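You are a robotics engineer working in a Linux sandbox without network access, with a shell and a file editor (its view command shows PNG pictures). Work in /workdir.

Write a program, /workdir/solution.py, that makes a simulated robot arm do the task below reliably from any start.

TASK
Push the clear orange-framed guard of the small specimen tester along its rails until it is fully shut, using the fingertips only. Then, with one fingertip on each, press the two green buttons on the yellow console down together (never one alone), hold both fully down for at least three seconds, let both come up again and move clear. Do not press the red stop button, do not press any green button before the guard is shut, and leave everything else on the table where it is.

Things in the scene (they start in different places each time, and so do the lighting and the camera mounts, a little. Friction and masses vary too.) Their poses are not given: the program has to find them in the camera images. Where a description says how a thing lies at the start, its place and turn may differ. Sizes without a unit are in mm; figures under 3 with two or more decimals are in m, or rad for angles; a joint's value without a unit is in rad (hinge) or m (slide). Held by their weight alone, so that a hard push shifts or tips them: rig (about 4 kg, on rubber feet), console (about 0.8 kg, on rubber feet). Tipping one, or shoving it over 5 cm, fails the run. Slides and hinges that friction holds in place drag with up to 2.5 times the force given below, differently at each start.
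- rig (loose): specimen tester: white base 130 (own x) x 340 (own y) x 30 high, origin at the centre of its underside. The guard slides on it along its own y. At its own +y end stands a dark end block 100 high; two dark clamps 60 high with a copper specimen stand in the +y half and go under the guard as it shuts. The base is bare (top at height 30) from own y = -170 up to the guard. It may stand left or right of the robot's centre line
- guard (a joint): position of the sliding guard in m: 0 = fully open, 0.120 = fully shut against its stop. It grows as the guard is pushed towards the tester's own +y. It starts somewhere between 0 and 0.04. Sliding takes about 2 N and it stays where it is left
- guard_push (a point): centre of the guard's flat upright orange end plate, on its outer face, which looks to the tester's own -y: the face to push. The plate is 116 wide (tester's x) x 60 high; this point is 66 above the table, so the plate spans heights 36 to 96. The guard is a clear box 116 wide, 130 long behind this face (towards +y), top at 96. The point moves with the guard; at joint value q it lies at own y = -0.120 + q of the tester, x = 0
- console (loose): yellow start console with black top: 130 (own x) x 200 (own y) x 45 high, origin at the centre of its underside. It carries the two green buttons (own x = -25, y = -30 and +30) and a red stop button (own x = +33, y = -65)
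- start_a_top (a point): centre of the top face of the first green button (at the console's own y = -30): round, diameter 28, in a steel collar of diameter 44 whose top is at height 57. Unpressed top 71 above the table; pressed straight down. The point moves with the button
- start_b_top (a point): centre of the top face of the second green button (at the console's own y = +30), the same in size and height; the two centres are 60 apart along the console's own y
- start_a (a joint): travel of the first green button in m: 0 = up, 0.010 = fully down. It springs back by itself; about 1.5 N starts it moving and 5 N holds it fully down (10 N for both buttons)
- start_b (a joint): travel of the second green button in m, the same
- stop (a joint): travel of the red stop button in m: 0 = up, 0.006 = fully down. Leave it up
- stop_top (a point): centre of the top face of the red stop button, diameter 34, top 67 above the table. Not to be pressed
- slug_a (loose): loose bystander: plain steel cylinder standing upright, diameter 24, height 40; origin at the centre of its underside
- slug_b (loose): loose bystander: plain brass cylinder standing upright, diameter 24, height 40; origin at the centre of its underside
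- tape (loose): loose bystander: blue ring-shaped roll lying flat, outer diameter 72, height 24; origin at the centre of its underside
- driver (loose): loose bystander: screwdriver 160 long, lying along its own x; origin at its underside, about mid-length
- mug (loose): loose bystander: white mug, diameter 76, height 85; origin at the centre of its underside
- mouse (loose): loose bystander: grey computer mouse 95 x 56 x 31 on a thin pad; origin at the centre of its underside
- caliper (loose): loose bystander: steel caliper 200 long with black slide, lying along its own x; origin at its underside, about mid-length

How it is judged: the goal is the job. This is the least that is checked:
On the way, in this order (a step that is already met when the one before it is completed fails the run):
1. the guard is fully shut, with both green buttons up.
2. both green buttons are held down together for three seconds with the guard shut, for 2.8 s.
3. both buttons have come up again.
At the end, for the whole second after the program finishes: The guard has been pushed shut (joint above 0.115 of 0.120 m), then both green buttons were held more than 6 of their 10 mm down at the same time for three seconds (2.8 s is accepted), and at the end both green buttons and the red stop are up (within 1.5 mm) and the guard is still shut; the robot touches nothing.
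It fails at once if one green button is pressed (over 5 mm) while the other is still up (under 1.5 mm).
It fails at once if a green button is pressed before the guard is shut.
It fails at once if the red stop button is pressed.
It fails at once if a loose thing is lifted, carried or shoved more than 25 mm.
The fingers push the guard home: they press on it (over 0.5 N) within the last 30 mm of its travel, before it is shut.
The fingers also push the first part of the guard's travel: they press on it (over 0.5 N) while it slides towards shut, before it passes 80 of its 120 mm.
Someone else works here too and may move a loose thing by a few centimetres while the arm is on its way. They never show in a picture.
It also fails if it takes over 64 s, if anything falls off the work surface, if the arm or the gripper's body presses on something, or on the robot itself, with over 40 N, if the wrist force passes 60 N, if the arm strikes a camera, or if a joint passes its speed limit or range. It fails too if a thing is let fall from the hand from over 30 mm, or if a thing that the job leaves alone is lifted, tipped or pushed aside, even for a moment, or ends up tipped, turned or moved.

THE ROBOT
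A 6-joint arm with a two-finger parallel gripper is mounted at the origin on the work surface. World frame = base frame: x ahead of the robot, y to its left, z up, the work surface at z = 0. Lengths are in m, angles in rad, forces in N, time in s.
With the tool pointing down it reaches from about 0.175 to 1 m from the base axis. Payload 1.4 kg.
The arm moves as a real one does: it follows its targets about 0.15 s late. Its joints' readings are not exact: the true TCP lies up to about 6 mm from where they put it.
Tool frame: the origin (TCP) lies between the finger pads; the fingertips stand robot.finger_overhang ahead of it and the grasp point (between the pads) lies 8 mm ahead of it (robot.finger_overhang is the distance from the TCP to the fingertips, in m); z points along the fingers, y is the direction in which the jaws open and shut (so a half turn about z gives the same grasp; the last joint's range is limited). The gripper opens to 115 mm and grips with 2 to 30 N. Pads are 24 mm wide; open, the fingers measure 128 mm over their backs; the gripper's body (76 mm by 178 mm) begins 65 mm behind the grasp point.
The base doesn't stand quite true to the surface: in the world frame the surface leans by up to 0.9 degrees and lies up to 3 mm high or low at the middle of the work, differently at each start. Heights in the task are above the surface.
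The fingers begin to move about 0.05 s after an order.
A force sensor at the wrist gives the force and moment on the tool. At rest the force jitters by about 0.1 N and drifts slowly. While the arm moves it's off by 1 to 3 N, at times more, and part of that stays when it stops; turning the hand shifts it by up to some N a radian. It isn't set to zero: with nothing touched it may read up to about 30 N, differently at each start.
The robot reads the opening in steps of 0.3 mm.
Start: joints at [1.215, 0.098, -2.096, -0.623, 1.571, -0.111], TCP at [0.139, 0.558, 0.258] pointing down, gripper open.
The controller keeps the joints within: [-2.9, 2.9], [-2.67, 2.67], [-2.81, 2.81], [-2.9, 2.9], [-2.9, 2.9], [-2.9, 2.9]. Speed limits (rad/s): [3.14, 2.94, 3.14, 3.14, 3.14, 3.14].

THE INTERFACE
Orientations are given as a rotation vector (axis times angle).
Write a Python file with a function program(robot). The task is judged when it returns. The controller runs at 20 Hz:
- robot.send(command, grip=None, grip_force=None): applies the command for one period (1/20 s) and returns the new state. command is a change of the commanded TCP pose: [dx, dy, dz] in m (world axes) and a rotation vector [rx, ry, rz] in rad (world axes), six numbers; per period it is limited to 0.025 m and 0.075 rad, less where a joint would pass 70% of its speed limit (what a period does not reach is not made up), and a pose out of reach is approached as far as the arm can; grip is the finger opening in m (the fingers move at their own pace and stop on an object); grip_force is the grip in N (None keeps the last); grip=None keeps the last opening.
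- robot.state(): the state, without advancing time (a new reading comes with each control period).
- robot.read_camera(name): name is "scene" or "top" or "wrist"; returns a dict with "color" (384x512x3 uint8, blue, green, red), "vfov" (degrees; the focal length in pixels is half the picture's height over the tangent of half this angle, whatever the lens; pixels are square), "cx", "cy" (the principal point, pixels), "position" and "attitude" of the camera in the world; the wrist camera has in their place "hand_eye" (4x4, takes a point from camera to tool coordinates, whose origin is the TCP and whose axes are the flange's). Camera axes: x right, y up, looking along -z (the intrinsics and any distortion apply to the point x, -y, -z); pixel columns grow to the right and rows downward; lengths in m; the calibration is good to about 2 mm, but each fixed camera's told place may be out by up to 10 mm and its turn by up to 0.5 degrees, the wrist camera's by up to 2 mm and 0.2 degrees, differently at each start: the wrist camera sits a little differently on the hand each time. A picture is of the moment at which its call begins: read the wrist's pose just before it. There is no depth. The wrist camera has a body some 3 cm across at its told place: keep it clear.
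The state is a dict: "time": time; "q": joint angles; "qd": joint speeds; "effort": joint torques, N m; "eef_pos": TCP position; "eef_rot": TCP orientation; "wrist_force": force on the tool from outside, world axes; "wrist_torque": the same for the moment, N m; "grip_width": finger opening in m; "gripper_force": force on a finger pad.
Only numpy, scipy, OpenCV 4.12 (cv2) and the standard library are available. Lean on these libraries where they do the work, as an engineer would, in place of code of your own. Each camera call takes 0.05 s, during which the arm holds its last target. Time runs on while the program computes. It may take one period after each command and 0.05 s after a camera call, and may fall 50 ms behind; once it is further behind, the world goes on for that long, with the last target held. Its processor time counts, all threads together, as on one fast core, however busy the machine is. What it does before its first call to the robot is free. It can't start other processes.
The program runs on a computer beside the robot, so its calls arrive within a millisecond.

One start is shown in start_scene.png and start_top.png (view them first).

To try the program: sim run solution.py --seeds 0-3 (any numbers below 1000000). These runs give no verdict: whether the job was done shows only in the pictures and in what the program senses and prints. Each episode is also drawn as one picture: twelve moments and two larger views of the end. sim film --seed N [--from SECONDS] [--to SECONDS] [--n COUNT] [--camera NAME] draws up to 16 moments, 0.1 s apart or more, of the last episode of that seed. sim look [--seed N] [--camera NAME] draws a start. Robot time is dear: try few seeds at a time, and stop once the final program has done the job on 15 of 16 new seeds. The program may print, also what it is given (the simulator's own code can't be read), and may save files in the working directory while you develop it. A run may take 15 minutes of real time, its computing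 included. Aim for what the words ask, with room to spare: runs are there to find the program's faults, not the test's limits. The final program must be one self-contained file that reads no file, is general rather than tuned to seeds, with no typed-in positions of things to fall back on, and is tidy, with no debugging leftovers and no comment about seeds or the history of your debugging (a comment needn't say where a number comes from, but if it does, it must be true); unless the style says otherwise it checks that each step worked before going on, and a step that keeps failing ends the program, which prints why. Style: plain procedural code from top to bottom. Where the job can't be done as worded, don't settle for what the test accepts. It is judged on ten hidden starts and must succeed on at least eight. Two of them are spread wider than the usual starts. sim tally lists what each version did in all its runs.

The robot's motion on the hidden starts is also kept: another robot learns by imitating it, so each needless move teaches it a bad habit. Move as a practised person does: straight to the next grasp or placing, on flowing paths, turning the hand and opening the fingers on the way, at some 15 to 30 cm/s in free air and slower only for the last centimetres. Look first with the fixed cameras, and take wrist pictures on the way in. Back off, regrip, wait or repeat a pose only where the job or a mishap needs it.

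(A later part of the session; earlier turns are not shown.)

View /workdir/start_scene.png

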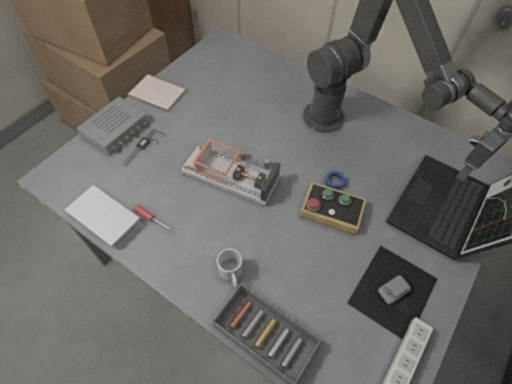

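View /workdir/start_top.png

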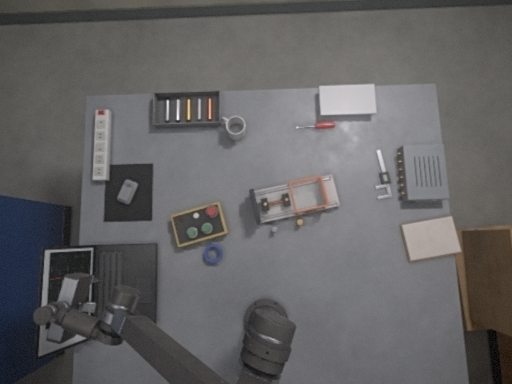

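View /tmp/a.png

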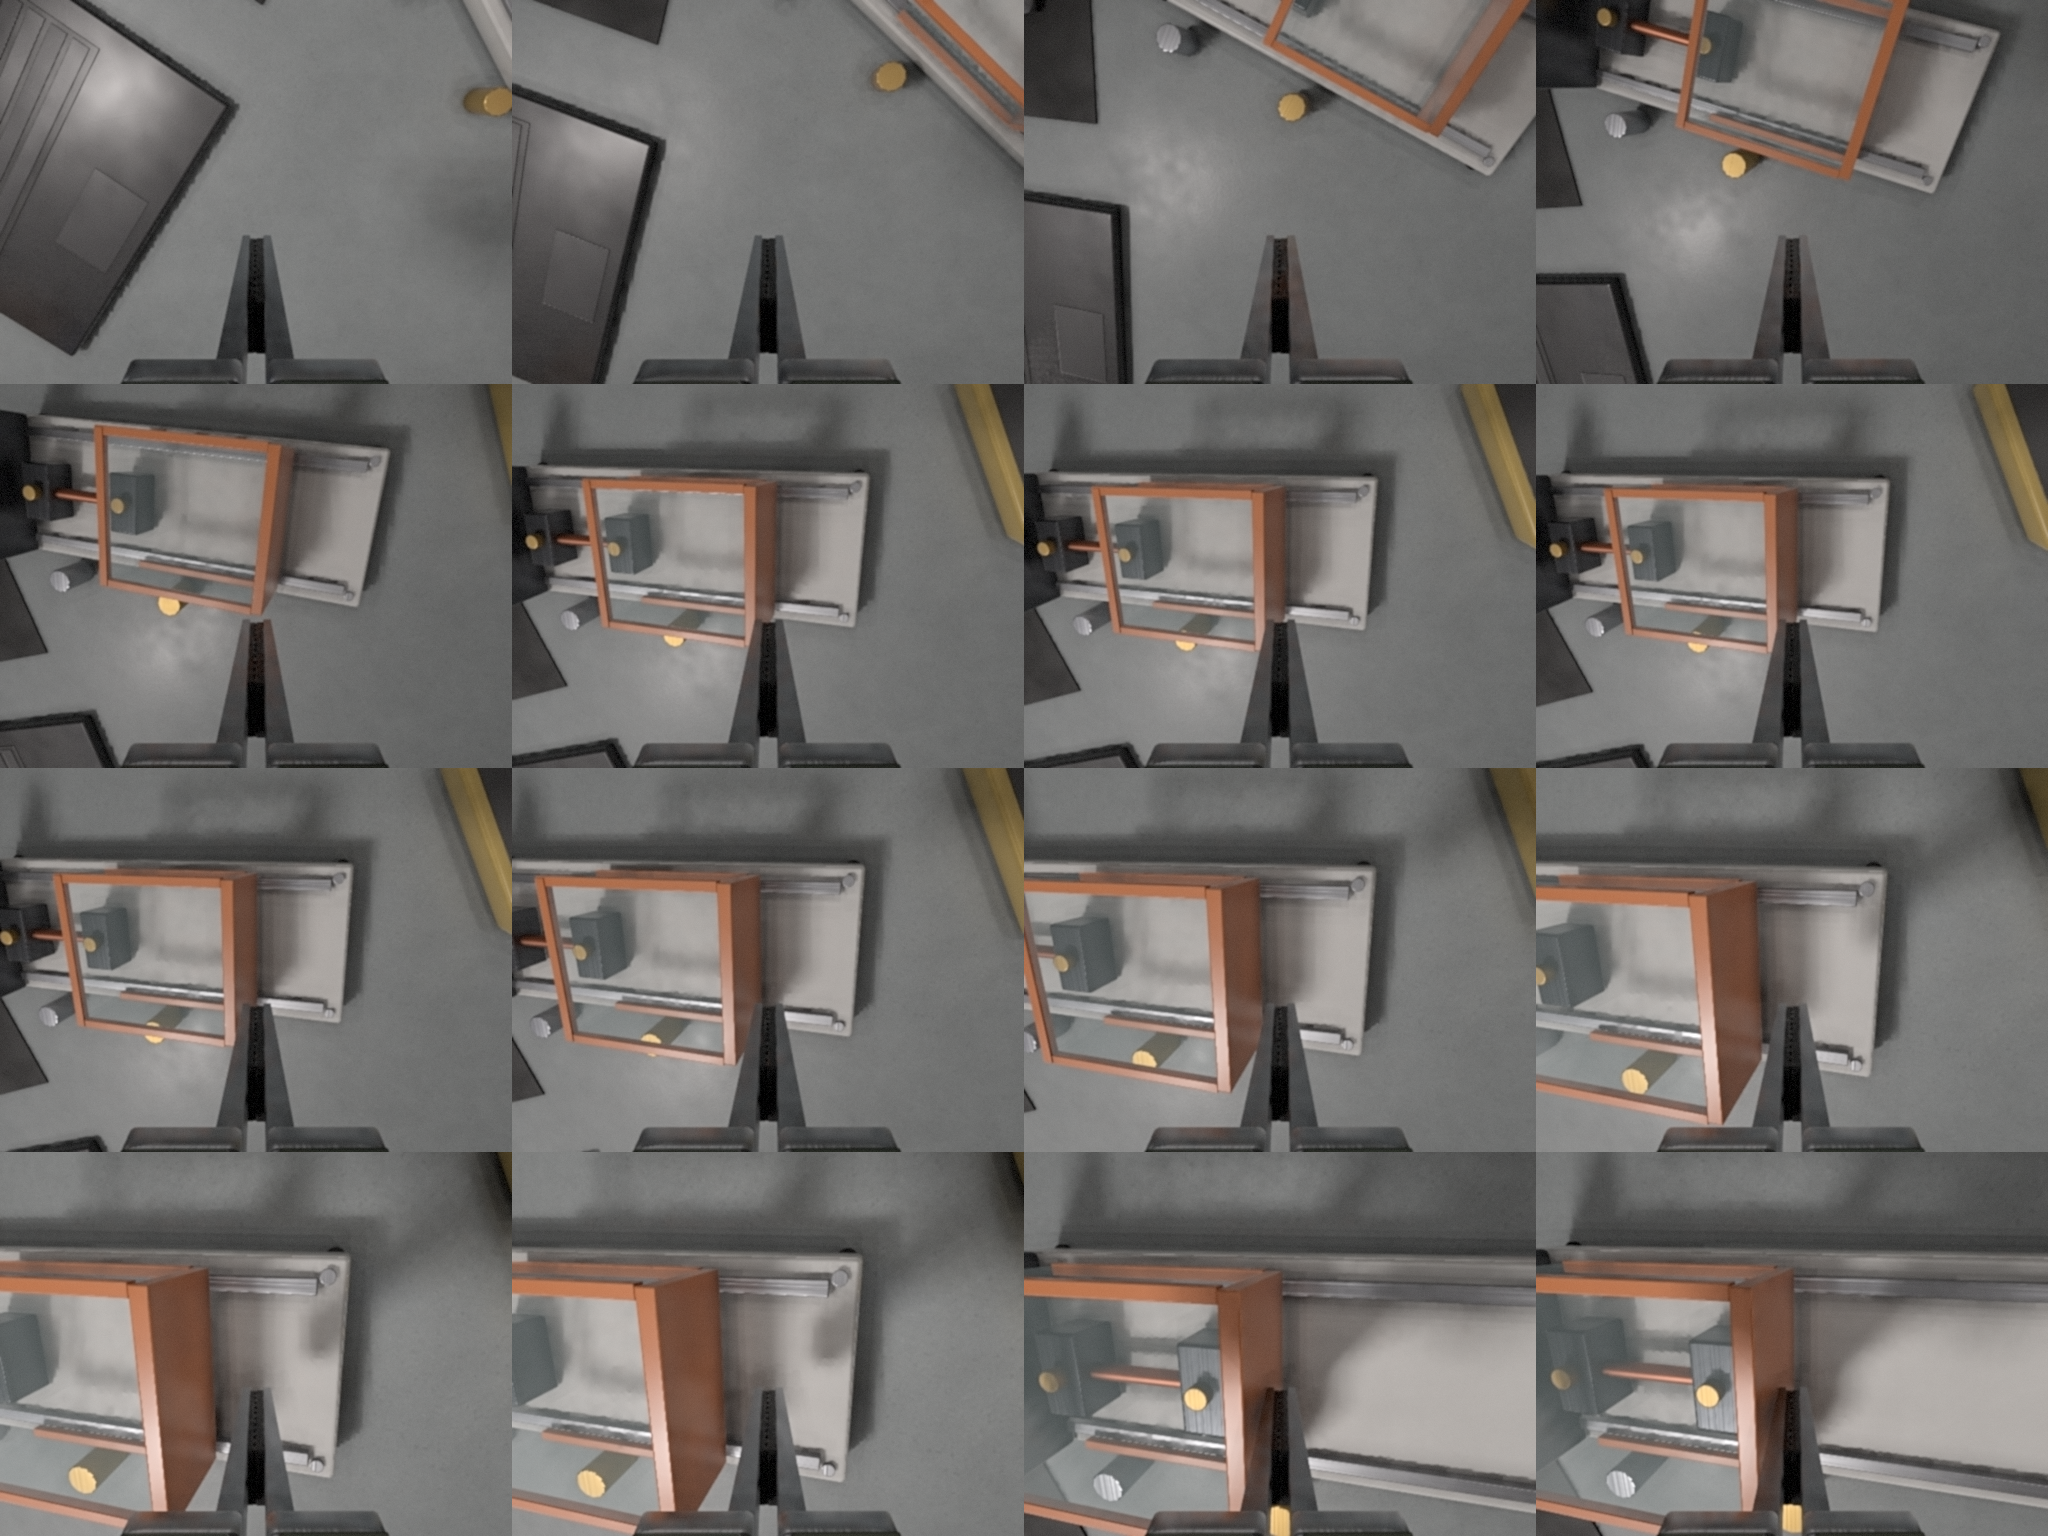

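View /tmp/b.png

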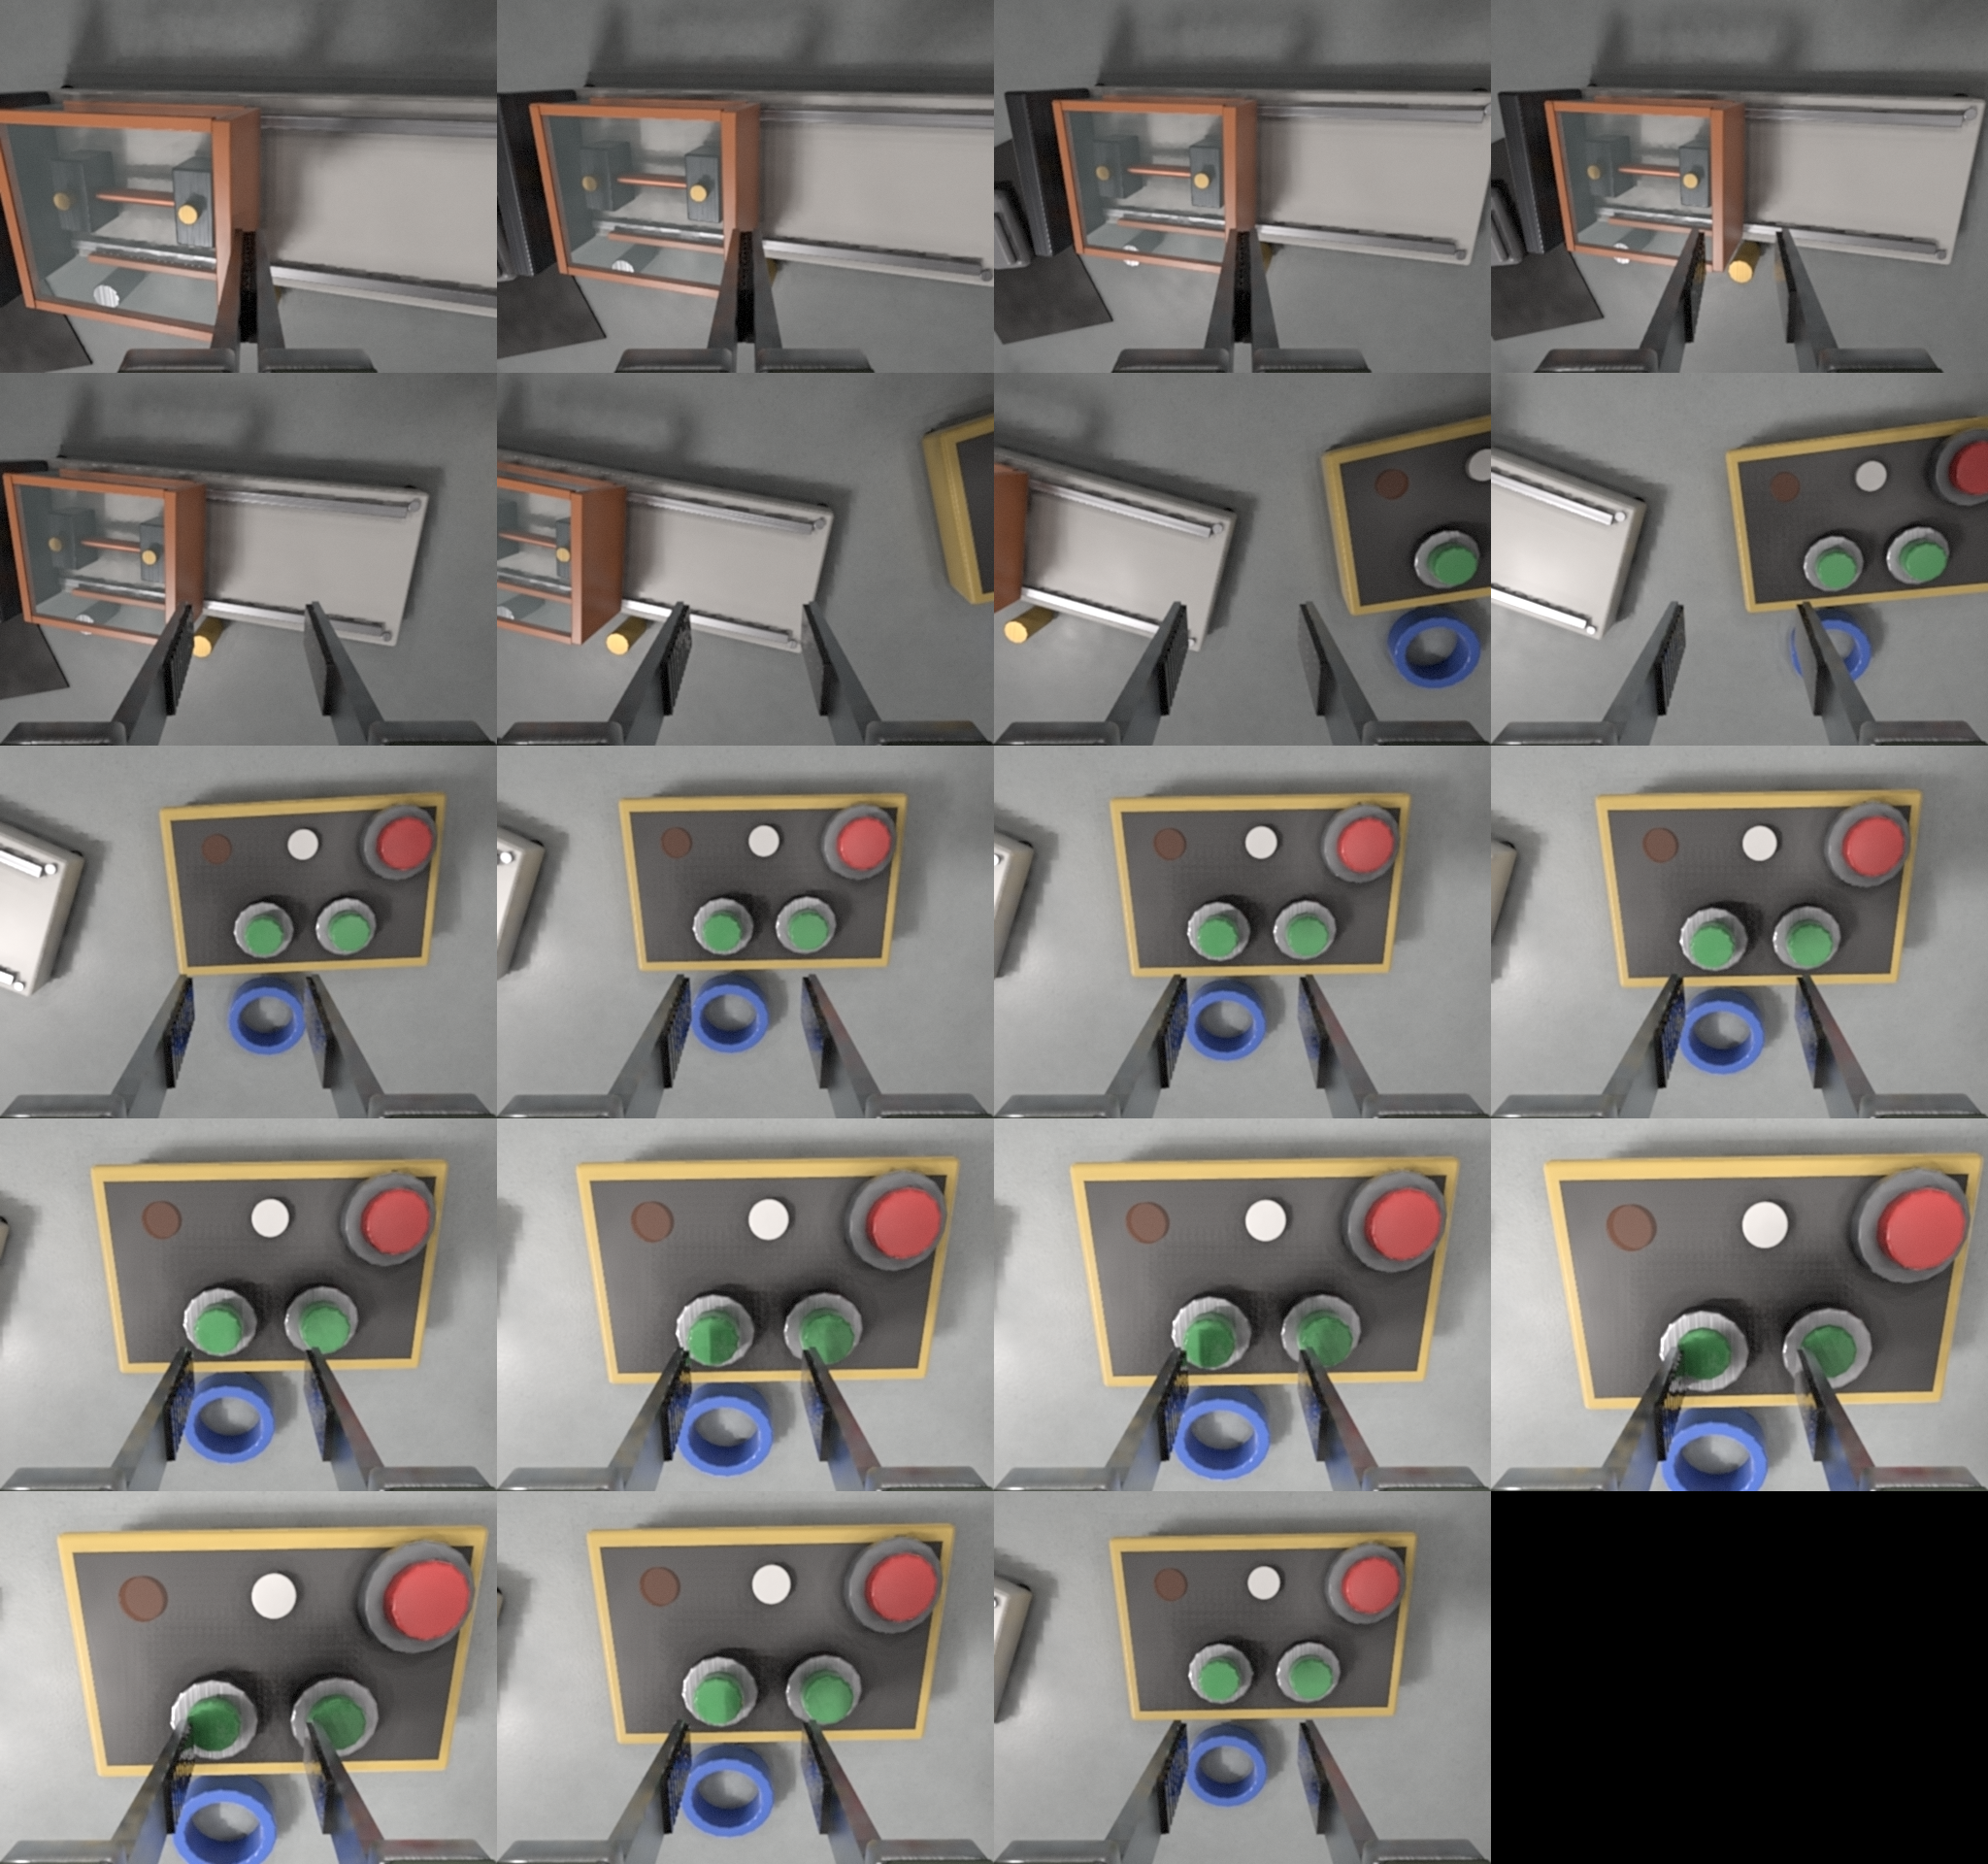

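```bash
cd /workdir; cat > /tmp/t3.py <<'E'
import cv2,numpy as np,pickle
from scipy.spatial.transform import Rotation as Rot
log,pics=pickle.load(open('data/probe.pkl','rb'))
def proj(s,c,P):
    T=np.eye(4);T[:3,:3]=Rot.from_rotvec(s['eef_rot']).as_matrix();T[:3,3]=s['eef_pos'];T=T@c['hand_eye']
    q=(P-T[:3,3])@T[:3,:3]
    f=192/np.tan(np.radians(c['vfov'])/2)
    return np.stack([c['cx']+f*q[...,0]/-q[...,2],c['cy']-f*q[...,1]/-q[...,2]],-1)
X,Y=np.meshgrid(np.arange(.09,-.09,-.0004),np.arange(.18,-.1,-.0004),indexing='ij')
out=[]
for i,z in ((8,.096),(11,.096),(14,.096),(11,.03)):
    s,c=pics[i]
    P=Rot.from_euler('z',-22,degrees=True).apply(np.stack([X,Y,X*0+z],-1).reshape(-1,3)).reshape(*X.shape,3)+[.485,.107,0]
    im=cv2.remap(c['color'],proj(s,c,P).astype('f4'),None,cv2.INTER_CUBIC)
    b,g,r=cv2.split(im.astype('f4'))
    o=np.minimum(r-g,(g-b)*3+10)/(r+g+b+30)*3
    out.append(np.hstack([im,cv2.cvtColor(np.clip(o*400,0,255).astype('u1'),cv2.COLOR_GRAY2BGR)]))
cv2.imwrite('/tmp/a.png',np.vstack(out))
E
python3 /tmp/t3.py
```

View /tmp/a.png

View /workdir/pics/film_2_0.png

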